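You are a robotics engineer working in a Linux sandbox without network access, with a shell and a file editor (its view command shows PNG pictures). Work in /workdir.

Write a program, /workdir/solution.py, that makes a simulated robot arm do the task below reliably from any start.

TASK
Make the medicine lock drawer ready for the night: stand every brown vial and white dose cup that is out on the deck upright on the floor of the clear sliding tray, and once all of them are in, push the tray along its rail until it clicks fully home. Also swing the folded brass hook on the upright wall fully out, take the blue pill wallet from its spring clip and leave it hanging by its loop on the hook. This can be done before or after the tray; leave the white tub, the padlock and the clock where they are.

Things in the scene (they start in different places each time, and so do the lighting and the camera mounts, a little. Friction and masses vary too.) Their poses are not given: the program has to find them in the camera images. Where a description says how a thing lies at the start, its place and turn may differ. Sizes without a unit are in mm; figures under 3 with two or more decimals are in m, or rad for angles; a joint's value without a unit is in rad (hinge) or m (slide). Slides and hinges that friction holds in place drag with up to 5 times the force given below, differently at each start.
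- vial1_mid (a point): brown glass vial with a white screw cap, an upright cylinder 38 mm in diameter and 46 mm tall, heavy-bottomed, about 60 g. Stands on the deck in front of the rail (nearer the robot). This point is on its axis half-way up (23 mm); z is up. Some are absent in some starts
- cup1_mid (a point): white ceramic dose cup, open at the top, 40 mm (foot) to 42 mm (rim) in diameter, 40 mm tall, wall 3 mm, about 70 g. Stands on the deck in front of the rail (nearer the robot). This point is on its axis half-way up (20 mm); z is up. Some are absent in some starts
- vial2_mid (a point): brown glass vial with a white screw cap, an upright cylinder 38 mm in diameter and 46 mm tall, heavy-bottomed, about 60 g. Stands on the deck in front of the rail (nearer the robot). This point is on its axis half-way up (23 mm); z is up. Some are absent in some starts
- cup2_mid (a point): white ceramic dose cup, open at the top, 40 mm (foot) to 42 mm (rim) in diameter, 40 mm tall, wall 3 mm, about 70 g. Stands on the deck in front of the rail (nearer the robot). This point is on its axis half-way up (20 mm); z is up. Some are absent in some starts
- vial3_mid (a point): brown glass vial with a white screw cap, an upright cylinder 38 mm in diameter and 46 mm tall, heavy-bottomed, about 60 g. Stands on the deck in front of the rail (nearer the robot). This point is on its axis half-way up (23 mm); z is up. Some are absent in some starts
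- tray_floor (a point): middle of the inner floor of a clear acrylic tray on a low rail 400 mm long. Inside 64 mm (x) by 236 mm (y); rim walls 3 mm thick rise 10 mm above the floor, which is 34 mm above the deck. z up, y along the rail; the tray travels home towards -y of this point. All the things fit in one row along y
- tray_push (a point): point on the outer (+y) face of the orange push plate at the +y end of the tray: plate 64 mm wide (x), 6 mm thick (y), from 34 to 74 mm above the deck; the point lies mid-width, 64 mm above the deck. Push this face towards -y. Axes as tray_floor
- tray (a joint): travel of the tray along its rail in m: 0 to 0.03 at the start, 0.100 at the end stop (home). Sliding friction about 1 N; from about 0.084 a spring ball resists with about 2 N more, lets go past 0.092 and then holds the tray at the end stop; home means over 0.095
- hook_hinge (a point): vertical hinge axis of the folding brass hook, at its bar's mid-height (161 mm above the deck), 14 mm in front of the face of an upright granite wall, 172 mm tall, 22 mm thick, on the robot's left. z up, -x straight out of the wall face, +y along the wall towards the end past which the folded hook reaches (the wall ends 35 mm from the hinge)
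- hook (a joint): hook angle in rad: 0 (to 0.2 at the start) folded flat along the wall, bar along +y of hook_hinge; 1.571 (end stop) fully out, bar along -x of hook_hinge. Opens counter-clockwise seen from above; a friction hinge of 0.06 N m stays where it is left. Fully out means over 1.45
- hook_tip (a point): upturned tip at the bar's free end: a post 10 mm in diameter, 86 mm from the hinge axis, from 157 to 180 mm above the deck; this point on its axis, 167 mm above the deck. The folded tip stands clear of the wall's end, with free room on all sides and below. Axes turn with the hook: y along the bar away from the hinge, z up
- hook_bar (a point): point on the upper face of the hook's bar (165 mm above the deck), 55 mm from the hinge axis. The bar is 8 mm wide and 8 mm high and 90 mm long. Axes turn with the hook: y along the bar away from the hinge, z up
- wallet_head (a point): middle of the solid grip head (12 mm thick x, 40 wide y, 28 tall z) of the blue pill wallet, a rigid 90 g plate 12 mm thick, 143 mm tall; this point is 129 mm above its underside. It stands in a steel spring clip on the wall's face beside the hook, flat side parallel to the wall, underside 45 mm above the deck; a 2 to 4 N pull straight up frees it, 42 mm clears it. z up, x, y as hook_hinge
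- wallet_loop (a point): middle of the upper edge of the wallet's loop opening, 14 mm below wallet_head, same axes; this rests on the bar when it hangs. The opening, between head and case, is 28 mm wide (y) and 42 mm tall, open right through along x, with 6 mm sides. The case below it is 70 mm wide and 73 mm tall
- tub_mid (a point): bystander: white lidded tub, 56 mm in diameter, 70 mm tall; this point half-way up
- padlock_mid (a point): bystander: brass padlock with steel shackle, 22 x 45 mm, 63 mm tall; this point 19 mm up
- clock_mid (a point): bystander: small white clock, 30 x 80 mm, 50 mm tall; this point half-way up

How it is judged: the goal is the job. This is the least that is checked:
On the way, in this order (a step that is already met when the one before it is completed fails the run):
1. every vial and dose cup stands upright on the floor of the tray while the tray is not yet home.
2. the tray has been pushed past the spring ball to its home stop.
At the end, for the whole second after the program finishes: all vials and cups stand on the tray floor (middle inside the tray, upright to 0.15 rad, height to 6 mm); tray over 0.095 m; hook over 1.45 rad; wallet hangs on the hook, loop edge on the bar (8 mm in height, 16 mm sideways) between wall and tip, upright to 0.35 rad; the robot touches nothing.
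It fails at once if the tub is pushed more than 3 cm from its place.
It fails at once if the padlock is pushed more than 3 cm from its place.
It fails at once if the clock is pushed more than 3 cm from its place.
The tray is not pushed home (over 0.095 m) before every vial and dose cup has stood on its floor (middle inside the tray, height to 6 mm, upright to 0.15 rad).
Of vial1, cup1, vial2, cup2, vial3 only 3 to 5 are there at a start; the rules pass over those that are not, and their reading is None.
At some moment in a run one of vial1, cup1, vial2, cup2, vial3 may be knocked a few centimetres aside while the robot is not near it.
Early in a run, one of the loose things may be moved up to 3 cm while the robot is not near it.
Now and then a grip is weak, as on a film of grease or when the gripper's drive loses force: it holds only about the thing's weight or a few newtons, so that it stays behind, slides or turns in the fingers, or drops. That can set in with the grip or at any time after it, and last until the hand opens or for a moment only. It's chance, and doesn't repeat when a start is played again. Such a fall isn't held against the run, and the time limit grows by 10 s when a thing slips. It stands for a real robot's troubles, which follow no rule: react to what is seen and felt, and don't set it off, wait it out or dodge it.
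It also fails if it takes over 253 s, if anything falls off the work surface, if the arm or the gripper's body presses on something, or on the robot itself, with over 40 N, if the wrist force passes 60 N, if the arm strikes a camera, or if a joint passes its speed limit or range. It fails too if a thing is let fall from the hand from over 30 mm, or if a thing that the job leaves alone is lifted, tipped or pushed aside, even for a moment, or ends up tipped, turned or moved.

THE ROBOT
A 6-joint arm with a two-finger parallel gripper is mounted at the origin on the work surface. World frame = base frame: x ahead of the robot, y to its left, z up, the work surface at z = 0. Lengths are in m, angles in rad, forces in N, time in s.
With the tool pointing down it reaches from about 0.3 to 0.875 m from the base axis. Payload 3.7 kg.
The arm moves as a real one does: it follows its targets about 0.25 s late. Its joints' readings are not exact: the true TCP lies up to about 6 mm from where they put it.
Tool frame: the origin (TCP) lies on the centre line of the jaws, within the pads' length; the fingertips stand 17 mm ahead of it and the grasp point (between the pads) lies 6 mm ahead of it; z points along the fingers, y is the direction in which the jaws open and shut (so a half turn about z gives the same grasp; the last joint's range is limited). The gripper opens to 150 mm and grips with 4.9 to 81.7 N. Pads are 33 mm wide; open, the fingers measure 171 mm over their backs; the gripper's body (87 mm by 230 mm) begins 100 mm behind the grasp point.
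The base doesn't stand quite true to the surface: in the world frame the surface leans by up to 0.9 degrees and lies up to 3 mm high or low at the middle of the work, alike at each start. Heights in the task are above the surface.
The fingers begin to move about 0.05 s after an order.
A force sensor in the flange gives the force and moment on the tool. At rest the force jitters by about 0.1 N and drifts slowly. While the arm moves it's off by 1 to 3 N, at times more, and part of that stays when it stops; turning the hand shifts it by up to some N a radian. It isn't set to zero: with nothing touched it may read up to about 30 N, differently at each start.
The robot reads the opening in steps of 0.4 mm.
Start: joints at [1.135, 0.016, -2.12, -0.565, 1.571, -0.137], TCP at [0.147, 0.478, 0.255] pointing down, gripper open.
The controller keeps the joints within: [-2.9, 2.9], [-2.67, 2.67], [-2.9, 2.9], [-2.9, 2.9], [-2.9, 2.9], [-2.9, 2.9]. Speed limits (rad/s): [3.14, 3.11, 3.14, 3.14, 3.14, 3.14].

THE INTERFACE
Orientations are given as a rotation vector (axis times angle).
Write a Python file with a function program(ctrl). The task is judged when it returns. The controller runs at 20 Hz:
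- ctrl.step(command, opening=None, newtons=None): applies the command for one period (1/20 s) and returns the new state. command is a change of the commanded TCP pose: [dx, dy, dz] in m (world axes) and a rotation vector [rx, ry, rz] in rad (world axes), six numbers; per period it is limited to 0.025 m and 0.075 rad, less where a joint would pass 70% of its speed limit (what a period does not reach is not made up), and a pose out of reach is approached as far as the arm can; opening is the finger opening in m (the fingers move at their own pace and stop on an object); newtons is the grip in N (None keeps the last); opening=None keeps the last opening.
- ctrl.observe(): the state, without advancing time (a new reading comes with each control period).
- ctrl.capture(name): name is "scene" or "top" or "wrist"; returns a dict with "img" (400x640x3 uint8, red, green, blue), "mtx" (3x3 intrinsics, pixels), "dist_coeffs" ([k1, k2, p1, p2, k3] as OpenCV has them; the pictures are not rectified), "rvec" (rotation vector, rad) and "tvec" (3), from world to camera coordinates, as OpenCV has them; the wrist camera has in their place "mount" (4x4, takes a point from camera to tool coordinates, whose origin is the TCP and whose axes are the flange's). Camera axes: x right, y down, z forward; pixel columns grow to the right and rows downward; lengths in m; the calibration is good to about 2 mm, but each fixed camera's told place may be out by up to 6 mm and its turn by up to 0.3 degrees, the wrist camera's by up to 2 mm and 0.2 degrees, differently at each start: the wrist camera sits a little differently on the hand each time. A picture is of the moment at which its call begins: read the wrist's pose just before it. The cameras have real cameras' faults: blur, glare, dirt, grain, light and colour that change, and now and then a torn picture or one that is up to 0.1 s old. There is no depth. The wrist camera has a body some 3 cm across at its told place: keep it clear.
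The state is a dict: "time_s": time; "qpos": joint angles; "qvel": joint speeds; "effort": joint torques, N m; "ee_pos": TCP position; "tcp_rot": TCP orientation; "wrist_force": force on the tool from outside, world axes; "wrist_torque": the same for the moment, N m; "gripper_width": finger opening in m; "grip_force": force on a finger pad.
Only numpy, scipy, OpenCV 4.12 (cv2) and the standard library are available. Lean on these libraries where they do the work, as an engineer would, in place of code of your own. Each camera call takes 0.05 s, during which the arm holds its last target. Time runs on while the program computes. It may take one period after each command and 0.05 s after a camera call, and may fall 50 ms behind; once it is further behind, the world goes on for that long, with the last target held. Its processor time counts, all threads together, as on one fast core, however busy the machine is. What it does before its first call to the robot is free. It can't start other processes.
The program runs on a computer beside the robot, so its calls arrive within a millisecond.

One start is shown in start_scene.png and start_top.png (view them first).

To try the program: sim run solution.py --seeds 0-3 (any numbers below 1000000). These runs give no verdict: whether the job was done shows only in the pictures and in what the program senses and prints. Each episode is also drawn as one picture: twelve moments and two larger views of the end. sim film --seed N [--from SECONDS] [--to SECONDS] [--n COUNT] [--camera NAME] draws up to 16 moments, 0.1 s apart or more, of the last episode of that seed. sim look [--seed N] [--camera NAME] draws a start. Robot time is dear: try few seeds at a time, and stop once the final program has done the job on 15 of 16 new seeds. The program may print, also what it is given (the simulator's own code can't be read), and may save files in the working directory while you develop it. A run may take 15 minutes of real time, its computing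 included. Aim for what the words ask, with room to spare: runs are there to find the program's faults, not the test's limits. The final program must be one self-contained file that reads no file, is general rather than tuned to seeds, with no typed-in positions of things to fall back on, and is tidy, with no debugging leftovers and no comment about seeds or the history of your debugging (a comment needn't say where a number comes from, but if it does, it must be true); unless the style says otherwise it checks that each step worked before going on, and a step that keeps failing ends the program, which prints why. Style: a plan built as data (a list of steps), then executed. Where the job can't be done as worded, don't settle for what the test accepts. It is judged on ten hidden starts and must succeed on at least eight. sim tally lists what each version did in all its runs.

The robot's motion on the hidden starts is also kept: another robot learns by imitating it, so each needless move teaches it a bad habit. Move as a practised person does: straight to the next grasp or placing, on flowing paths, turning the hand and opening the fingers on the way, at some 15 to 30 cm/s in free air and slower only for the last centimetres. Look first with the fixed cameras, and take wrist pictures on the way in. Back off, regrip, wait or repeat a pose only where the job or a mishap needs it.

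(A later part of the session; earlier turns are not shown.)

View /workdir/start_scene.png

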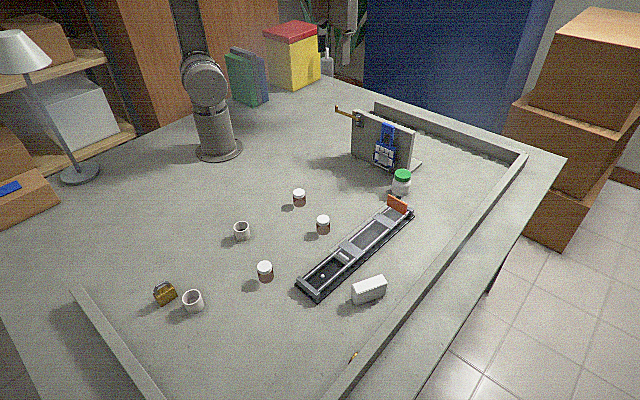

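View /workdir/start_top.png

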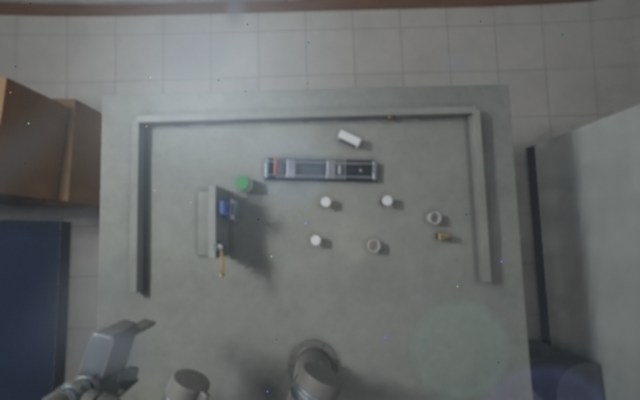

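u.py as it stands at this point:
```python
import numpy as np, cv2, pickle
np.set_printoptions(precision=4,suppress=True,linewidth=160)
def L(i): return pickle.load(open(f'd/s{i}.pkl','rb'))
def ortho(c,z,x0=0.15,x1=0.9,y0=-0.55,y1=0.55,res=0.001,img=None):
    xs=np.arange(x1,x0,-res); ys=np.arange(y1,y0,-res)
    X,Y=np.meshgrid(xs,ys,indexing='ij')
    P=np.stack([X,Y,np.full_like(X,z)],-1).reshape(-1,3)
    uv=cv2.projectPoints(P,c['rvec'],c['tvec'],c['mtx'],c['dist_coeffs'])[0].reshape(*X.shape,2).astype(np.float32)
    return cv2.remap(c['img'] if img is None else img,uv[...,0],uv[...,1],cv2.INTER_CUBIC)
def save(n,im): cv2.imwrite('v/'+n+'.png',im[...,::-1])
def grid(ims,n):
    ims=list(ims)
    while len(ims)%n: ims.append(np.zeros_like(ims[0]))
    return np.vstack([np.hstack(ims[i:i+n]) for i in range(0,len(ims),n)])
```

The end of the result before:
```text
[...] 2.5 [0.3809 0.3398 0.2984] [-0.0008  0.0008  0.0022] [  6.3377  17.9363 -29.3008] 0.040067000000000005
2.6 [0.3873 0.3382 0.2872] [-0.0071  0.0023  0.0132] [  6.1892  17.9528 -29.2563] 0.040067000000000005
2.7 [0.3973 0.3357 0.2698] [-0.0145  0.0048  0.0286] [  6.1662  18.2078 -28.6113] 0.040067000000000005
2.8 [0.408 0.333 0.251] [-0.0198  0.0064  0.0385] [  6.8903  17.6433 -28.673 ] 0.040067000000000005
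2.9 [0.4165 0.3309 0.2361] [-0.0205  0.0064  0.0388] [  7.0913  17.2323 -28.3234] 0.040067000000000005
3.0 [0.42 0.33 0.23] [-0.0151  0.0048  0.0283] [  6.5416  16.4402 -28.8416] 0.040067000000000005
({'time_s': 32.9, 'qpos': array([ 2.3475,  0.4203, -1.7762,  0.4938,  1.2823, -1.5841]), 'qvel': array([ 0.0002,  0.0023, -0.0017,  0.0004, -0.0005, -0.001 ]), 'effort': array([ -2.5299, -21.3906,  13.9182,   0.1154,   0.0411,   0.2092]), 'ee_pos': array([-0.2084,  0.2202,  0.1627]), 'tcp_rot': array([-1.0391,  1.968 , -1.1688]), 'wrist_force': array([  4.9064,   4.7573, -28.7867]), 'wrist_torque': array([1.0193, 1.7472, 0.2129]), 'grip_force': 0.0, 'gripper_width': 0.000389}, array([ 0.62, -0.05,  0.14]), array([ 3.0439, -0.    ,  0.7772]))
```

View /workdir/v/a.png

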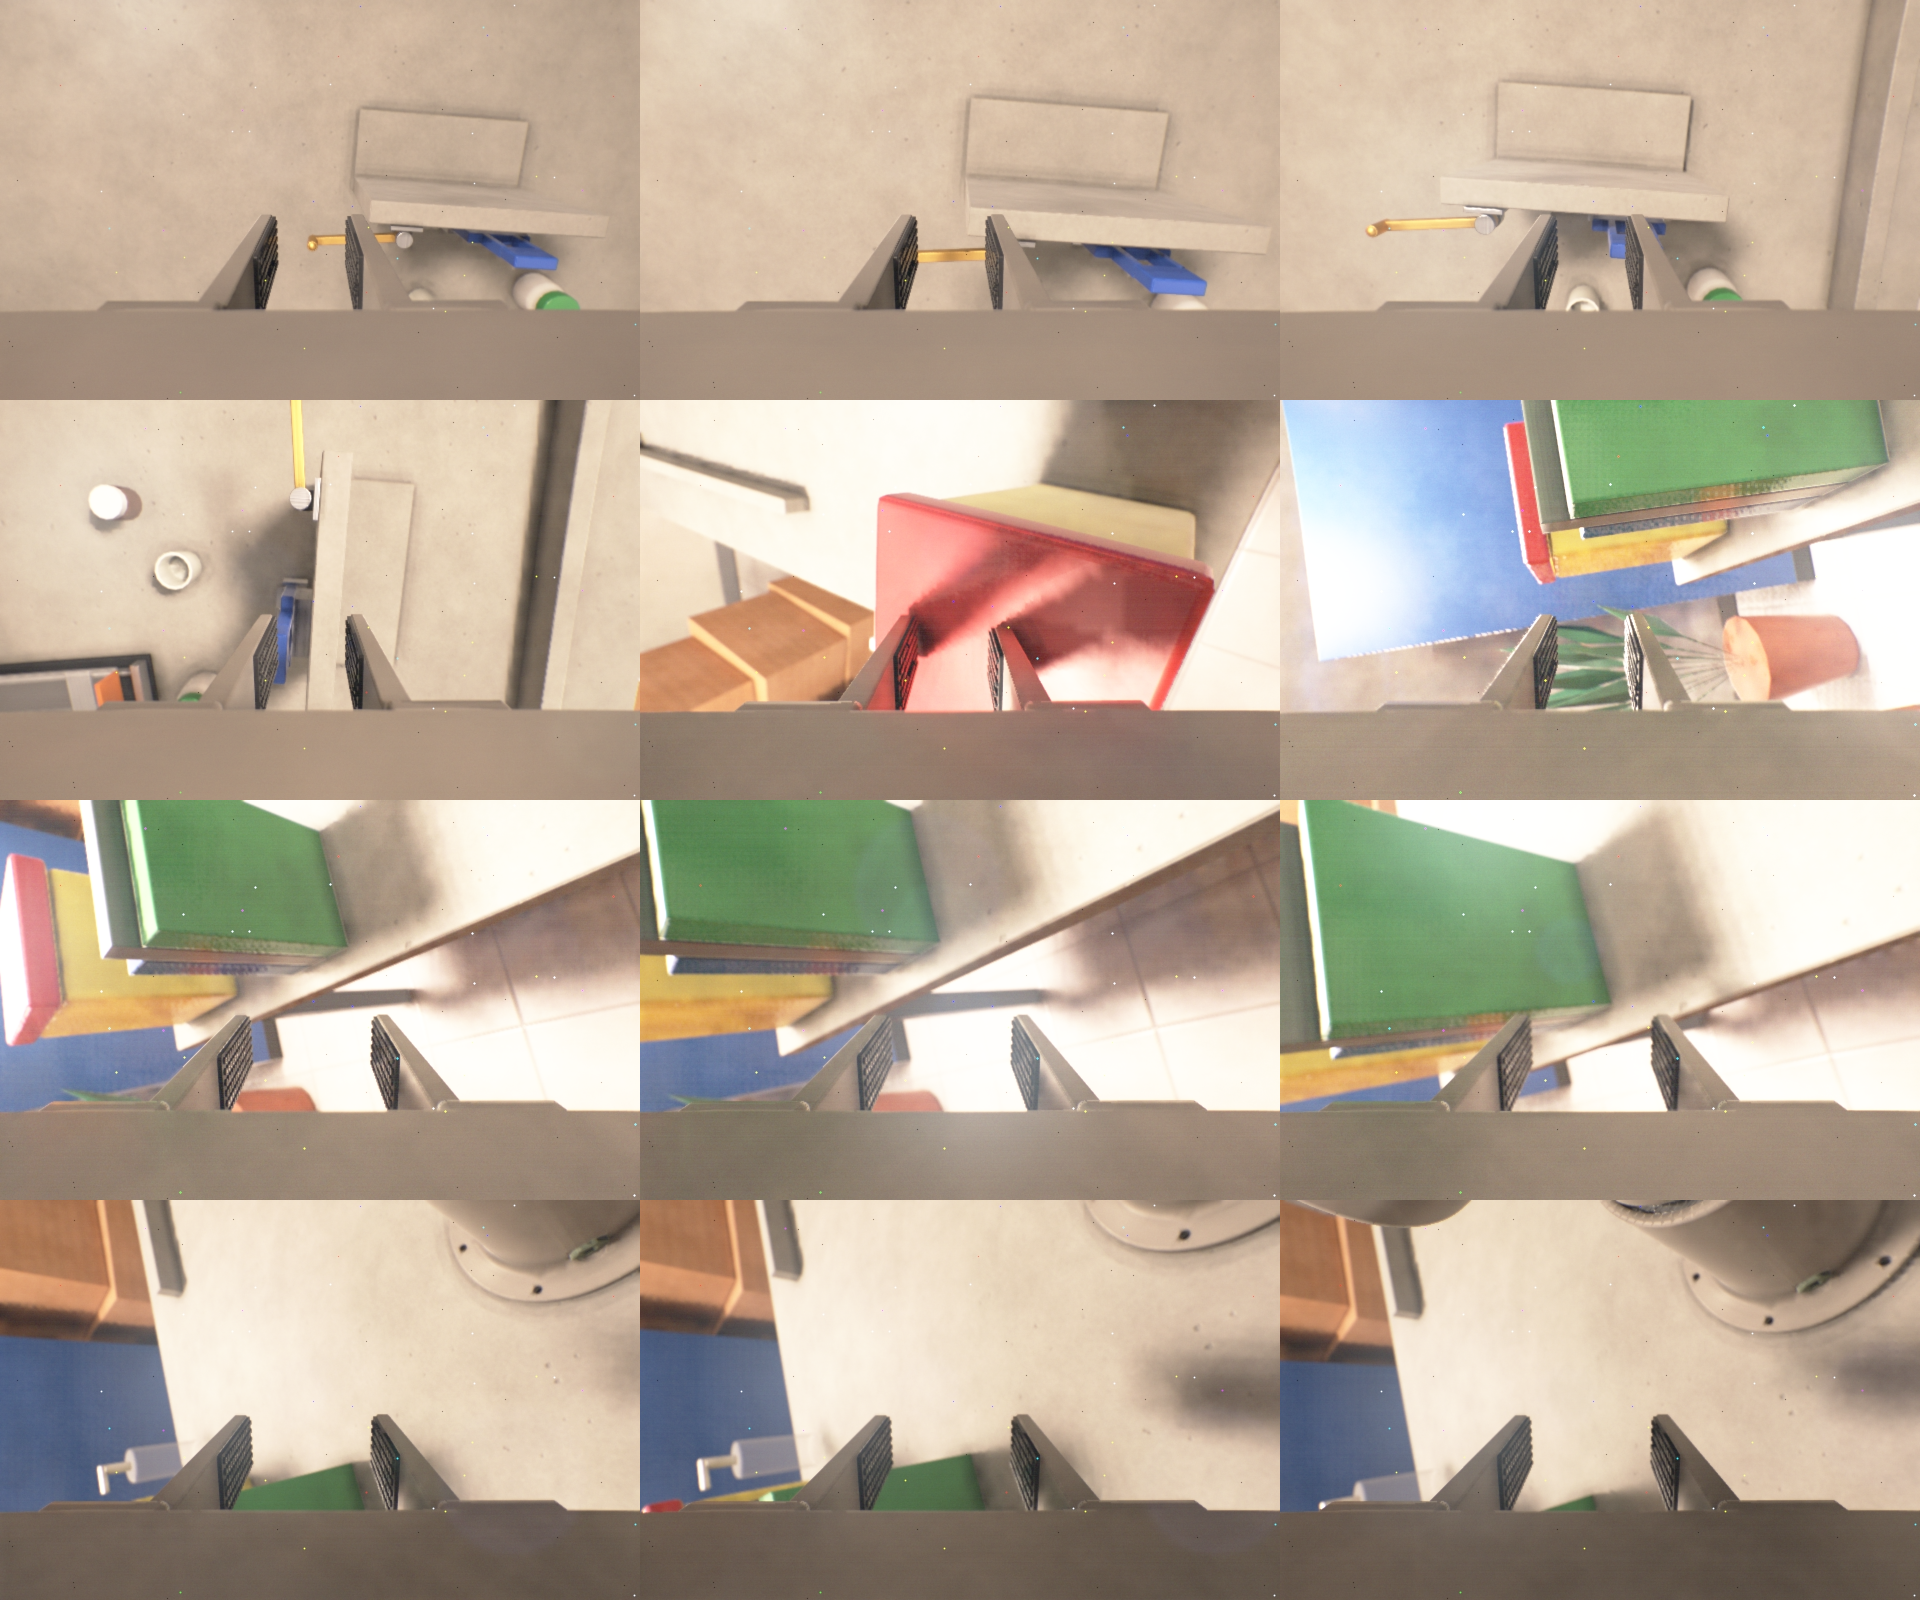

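```bash
cd /workdir; cp d/ex0.pkl d/ex0a.pkl; cat > probe2.py <<'E'
import numpy as np, cv2, pickle
from scipy.spatial.transform import Rotation as Rot
def RR(psi,tilt=0): return Rot.from_euler('z',psi)*Rot.from_euler('x',np.pi)*Rot.from_euler('y',tilt)
def program(ctrl):
    s=ctrl.observe(); P=s['ee_pos'].copy(); R=Rot.from_rotvec(s['tcp_rot']); log=[]; pics=[]; A=np.array([1.272,0])
    def snap(tag):
        s=ctrl.observe(); c=ctrl.capture('wrist'); pics.append((tag,s,c))
        if tag=='st': pics.append(('scene',s,ctrl.capture('scene')));pics.append(('top',s,ctrl.capture('top')))
    def go(p,psi,tilt=0,op=None,v=0.25,mv=False):
        nonlocal P,R,A
        p=np.array(p,float); P0=P.copy(); A1=np.array([psi,tilt])
        n=int(max(np.linalg.norm(p-P)/v,np.linalg.norm(A1-A)/0.9)*1.5*20)+2
        for i in range(1,n+15):
            u=min(1,i/n); u=u*u*(3-2*u)
            p2=P0+u*(p-P0); R2=RR(*(A+u*(A1-A)))
            s=ctrl.step(np.r_[p2-P,(R2*R.inv()).as_rotvec()],opening=op); P,R=p2,R2
            log.append((s,P.copy(),R.as_rotvec()))
            if mv and i%6==0: snap('mv')
        A=A1
        snap('st')
    h=np.pi/2
    go([0.36,0.31,0.26],0,op=0.06)
    go([0.40,0.325,0.215],0)
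    go([0.53,0.30,0.23],0)
    go([0.52,0.22,0.20],h,tilt=0.7)
    go([0.46,0.09,0.16],h,op=0.07,mv=True)
    go([0.46,0.09,0.09],h)
    go([0.535,0.155,0.09],h)
    go([0.70,-0.12,0.20],h,mv=True)
    go([0.70,0.02,0.12],h)
    go([0.70,-0.15,0.10],h)
    go([0.60,-0.08,0.14],h)
    go([0.60,-0.05,0.14],0,tilt=0.5,op=0)
    pickle.dump((log,pics),open('d/ex0.pkl','wb'))
E
sim run probe2.py --seeds 0; python3 -c "
from u import *
log,pics=pickle.load(open('d/ex0.pkl','rb'))
st=[c['img'] for t,s,c in pics if t=='st']
save('a',grid(st[:12],3))
print(log[-1])
"
```

View /workdir/v/a.png

```text
seed 0: ran (29.0 s)
  peaks (forces smoothed over 0.04 s; joint_speed as a share of its limit): {'wrist_N': 0.96, 'joint_speed': 0.32}
seed 0 drawn, picture: /workdir/pics/film_16_0.png
1 run
({'time_s': 27.55, 'qpos': array([-0.2471,  0.6912, -2.388 , -1.9973,  1.6885, -0.2177]), 'qvel': array([ 0.0008, -0.0004, -0.002 , -0.0016, -0.0001,  0.0025]), 'effort': array([  2.5448, -22.1297,   4.3062,  -5.7452,  -0.0177,   0.1691]), 'ee_pos': array([ 0.6003, -0.0496,  0.1408]), 'tcp_rot': array([ 3.0431, -0.    ,  0.7798]), 'wrist_force': array([ 13.6696,  11.5189, -26.051 ]), 'wrist_torque': array([0.0534, 0.6148, 0.0647]), 'grip_force': 0.0, 'gripper_width': 0.000389}, array([ 0.6 , -0.05,  0.14]), array([3.0439, 0.    , 0.7772]))
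```

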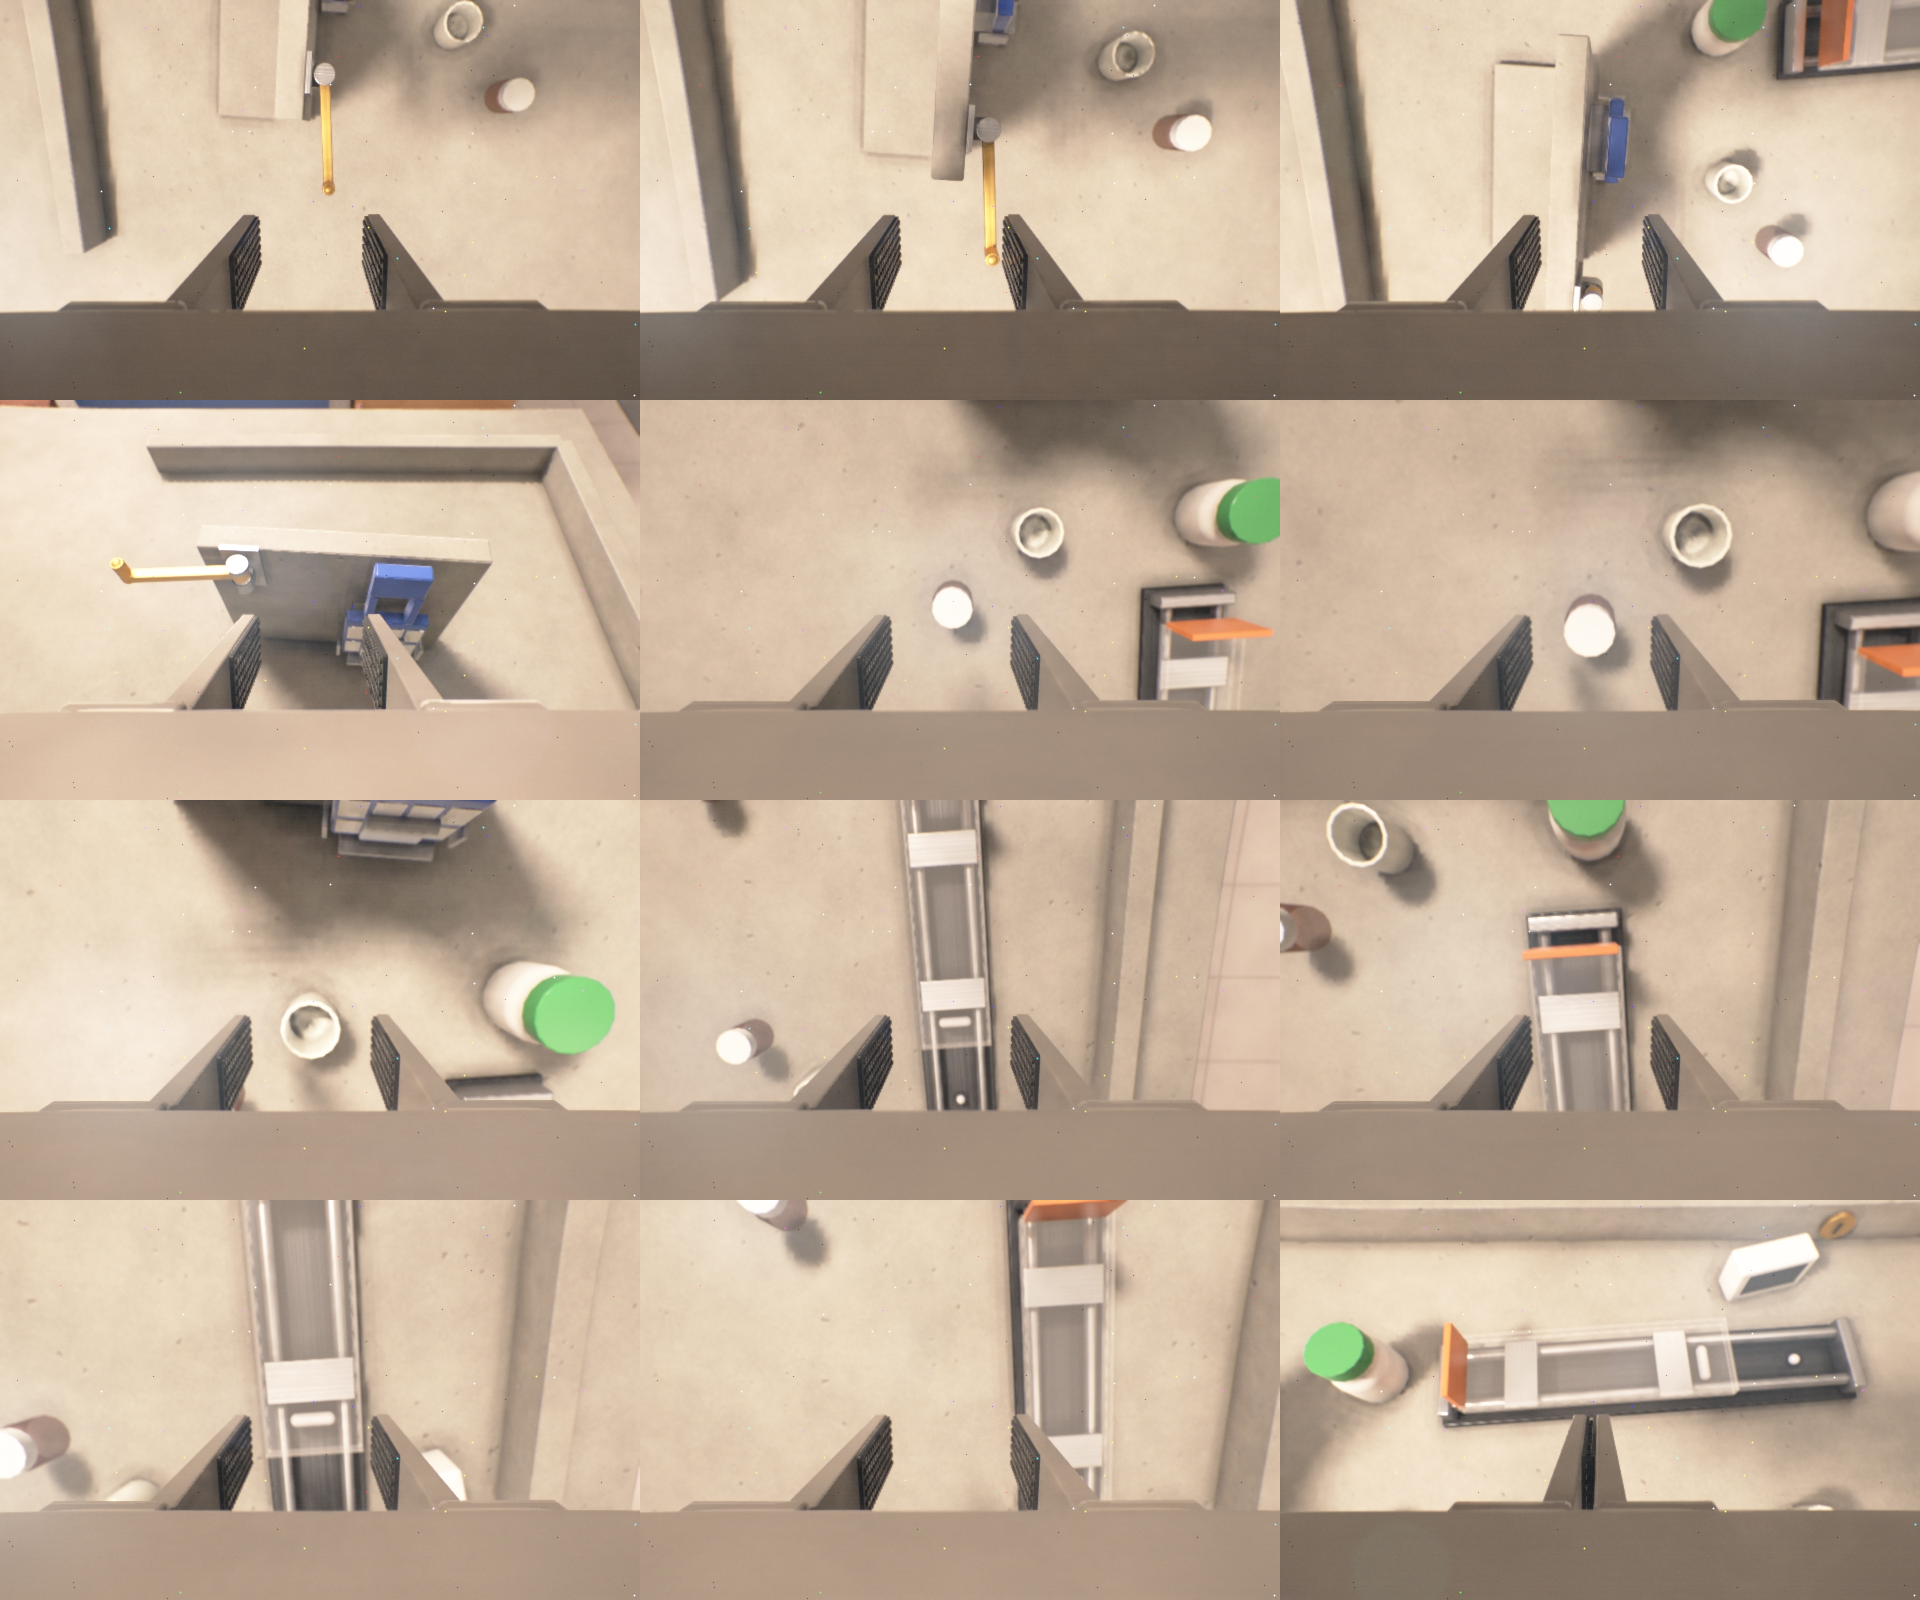

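```bash
cd /workdir; cat >> u.py <<'E'
from scipy.spatial.transform import Rotation as Rot
def wc(s,c):
    T=np.eye(4);T[:3,:3]=Rot.from_rotvec(s['tcp_rot']).as_matrix();T[:3,3]=s['ee_pos']
    M=np.linalg.inv(T@c['mount']); c=dict(c); c['rvec']=Rot.from_matrix(M[:3,:3]).as_rotvec(); c['tvec']=M[:3,3].copy(); return c
def rect(c,o,a,b,ra,rb,res=0.0004,tick=0.01):
    A=np.arange(ra[0],ra[1],res);B=np.arange(rb[1],rb[0],-res)
    P=np.array(o)+A[None,:,None]*np.array(a)+B[:,None,None]*np.array(b)
    uv=cv2.projectPoints(P.reshape(-1,3),c['rvec'],c['tvec'],c['mtx'],c['dist_coeffs'])[0].reshape(len(B),len(A),2).astype(np.float32)
    im=cv2.remap(c['img'],uv[...,0],uv[...,1],cv2.INTER_CUBIC)
    for t in np.arange(np.ceil(ra[0]/tick),ra[1]/tick):
        x=int(round((t*tick-ra[0])/res)); im[:8,x:x+1]=(255,0,0)
        if t%2==0: cv2.putText(im,str(int(t*tick*1000)),(x-10,20),0,0.35,(255,0,0)); im[::6,x:x+1]=(255,0,0)
    for t in np.arange(np.ceil(rb[0]/tick),rb[1]/tick):
        y=int(round((rb[1]-t*tick)/res)); im[y:y+1,:8]=(255,0,0)
        if t%2==0: cv2.putText(im,str(int(t*tick*1000)),(10,y+4),0,0.35,(255,0,0)); im[y:y+1,::6]=(255,0,0)
    return im
def ray(c,uv):
    R=cv2.Rodrigues(c['rvec'])[0]; o=-R.T@c['tvec']
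    n=cv2.undistortPoints(np.array([[uv]],float),c['mtx'],c['dist_coeffs'])[0,0]
    d=R.T@np.r_[n,1]; return o,d/np.linalg.norm(d)
def onz(c,uv,z):
    o,d=ray(c,uv); return o+d*(z-o[2])/d[2]
def tri(obs):
    A=0;b=0
    for c,uv in obs:
        o,d=ray(c,uv);M=np.eye(3)-np.outer(d,d);A=A+M;b=b+M@o
    return np.linalg.solve(A,b)
E
python3 -c "
from u import *
log,pics=pickle.load(open('d/ex0.pkl','rb'))
st=[wc(s,c) for t,s,c in pics if t=='st']
print(onz(st[8],(1571-1280,950-800),0.074))
th=0.062
a=[np.sin(th),-np.cos(th),0];b=[np.cos(th),np.sin(th),0]
o=onz(st[8],(1571-1280,950-800),0.074);o[2]=0.03
save('a',np.vstack([rect(st[i],o,a,b,(-0.06,0.41),(-0.055,0.055),res=0.0003) for i in (7,8,9,11)]))
"
```

View /workdir/v/a.png

```bash
cd /workdir; python3 -c "
from u import *
log,pics=pickle.load(open('d/ex0.pkl','rb'))
st=[wc(s,c) for t,s,c in pics if t=='st']
log,pics=pickle.load(open('d/ex0a.pkl','rb'))
s2=[wc(s,c) for t,s,c in pics if t=='st']
h=tri([(st[0],(324,74)),(st[1],(988-640,129)),(st[3],(237,566-400)),(s2[2],(1485-1280,224)),(s2[3],(300,497-400)),(s2[0],(404,240))])
t=tri([(st[0],(328.5,189)),(st[1],(992-640,260)),(st[3],(117,563-400)),(s2[2],(1372-1280,231)),(s2[0],(312,244))])
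print(h,t)
th=-0.055
a=np.array([np.cos(th),np.sin(th),0]);b=np.array([-np.sin(th),np.cos(th),0])
o=h.copy();o[2]=0.172
o2=o.copy();o2[2]=0.188
o3=o-0.012*b;o3[2]=0
ims=[rect(c,oo,a,b,(-0.1,0.17),(-0.04,0.05),res=0.0003) for c,oo in ((st[1],o),(st[2],o),(s2[2],o),(s2[3],o),(st[2],o2),(s2[1],o2))]
sc=[c for t,s,c in pics if t=='st']
d=L(0)
ims2=[rect(c,o3,a,[0,0,1],(-0.1,0.17),(0,0.2),res=0.0003) for c in (st[3],d['scene'][0])]
save('b',np.vstack([grid(ims,2),grid(ims2,2)]))
"
```

View /workdir/v/b.png

```text
[0.6869 0.0703 0.074 ]
```

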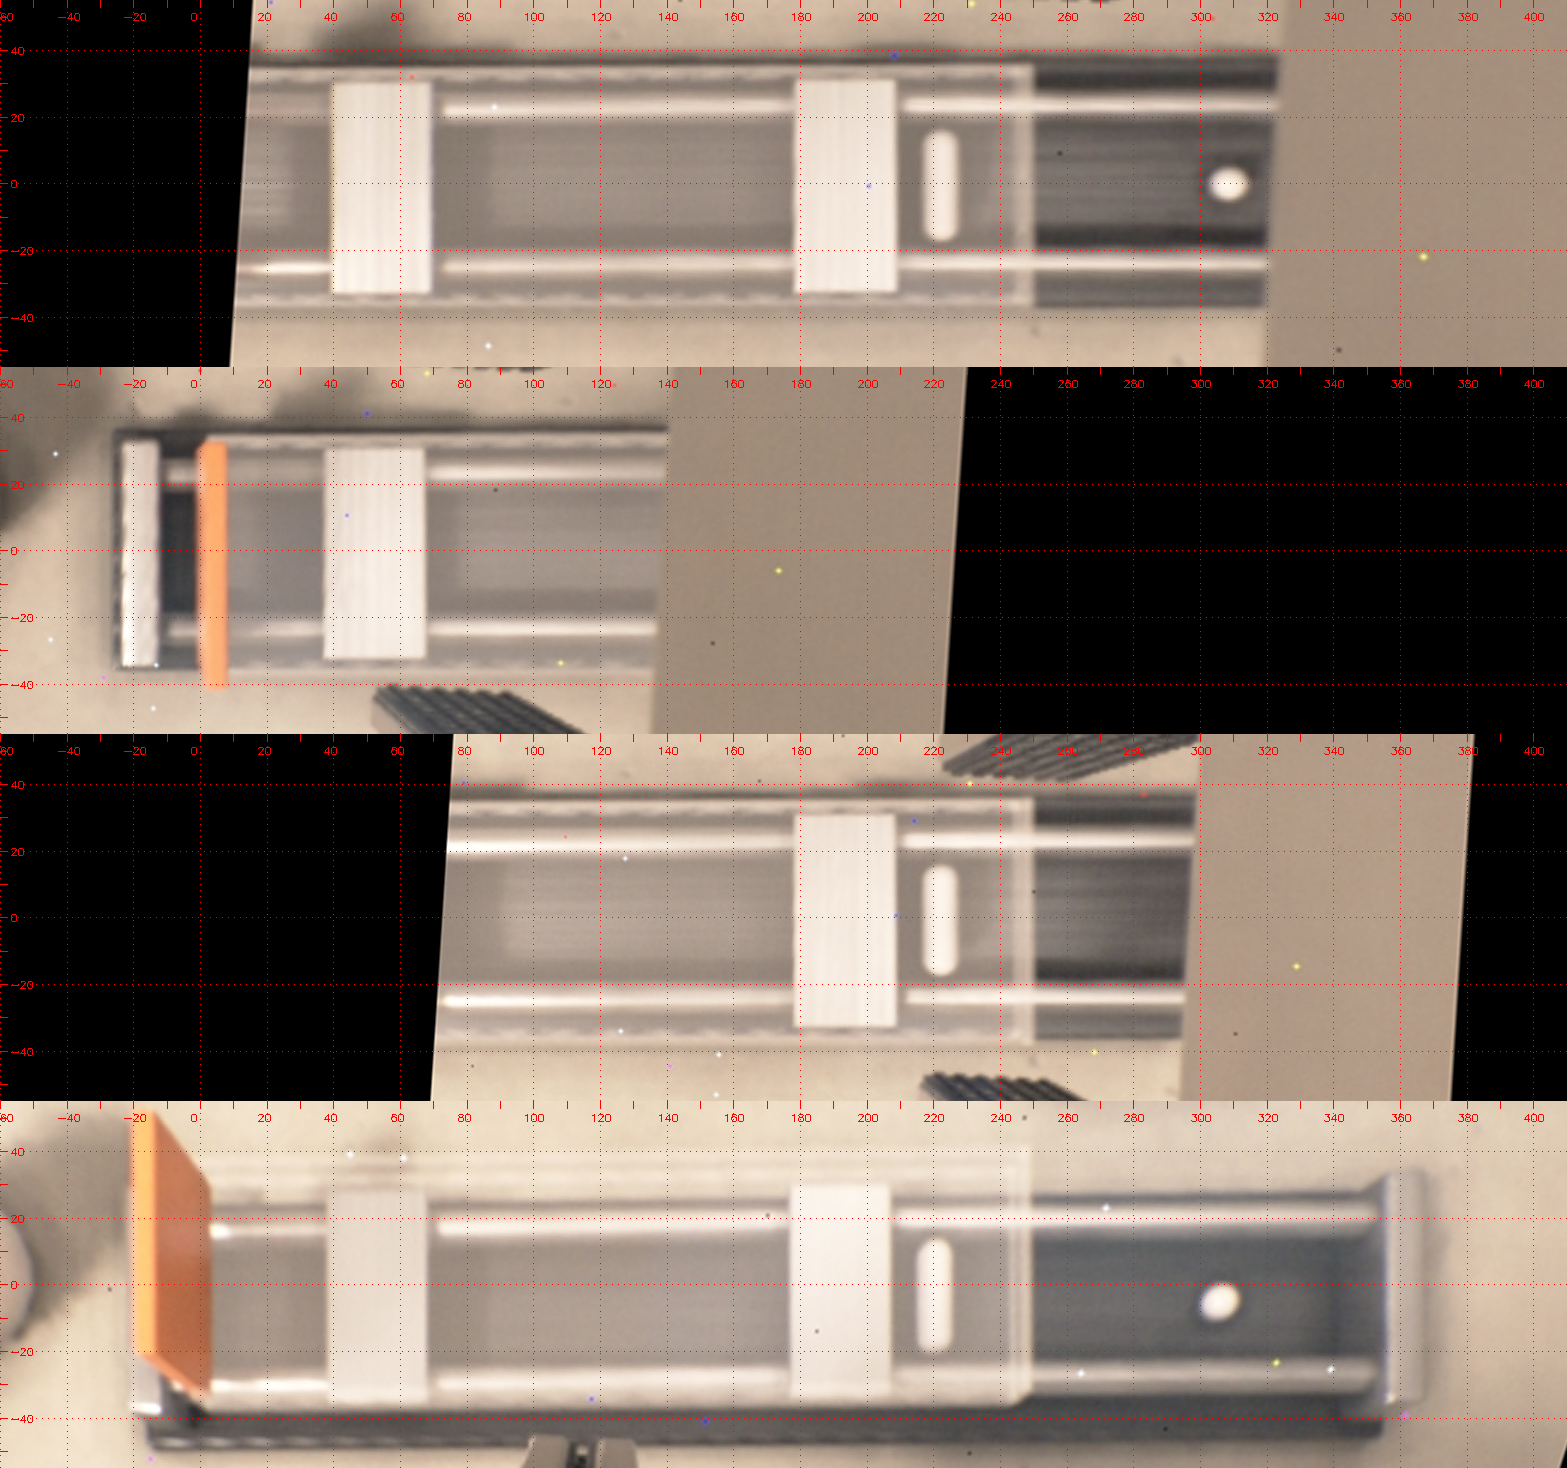

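```text
[0.464  0.3007 0.1628] [0.3772 0.2978 0.1707]
```

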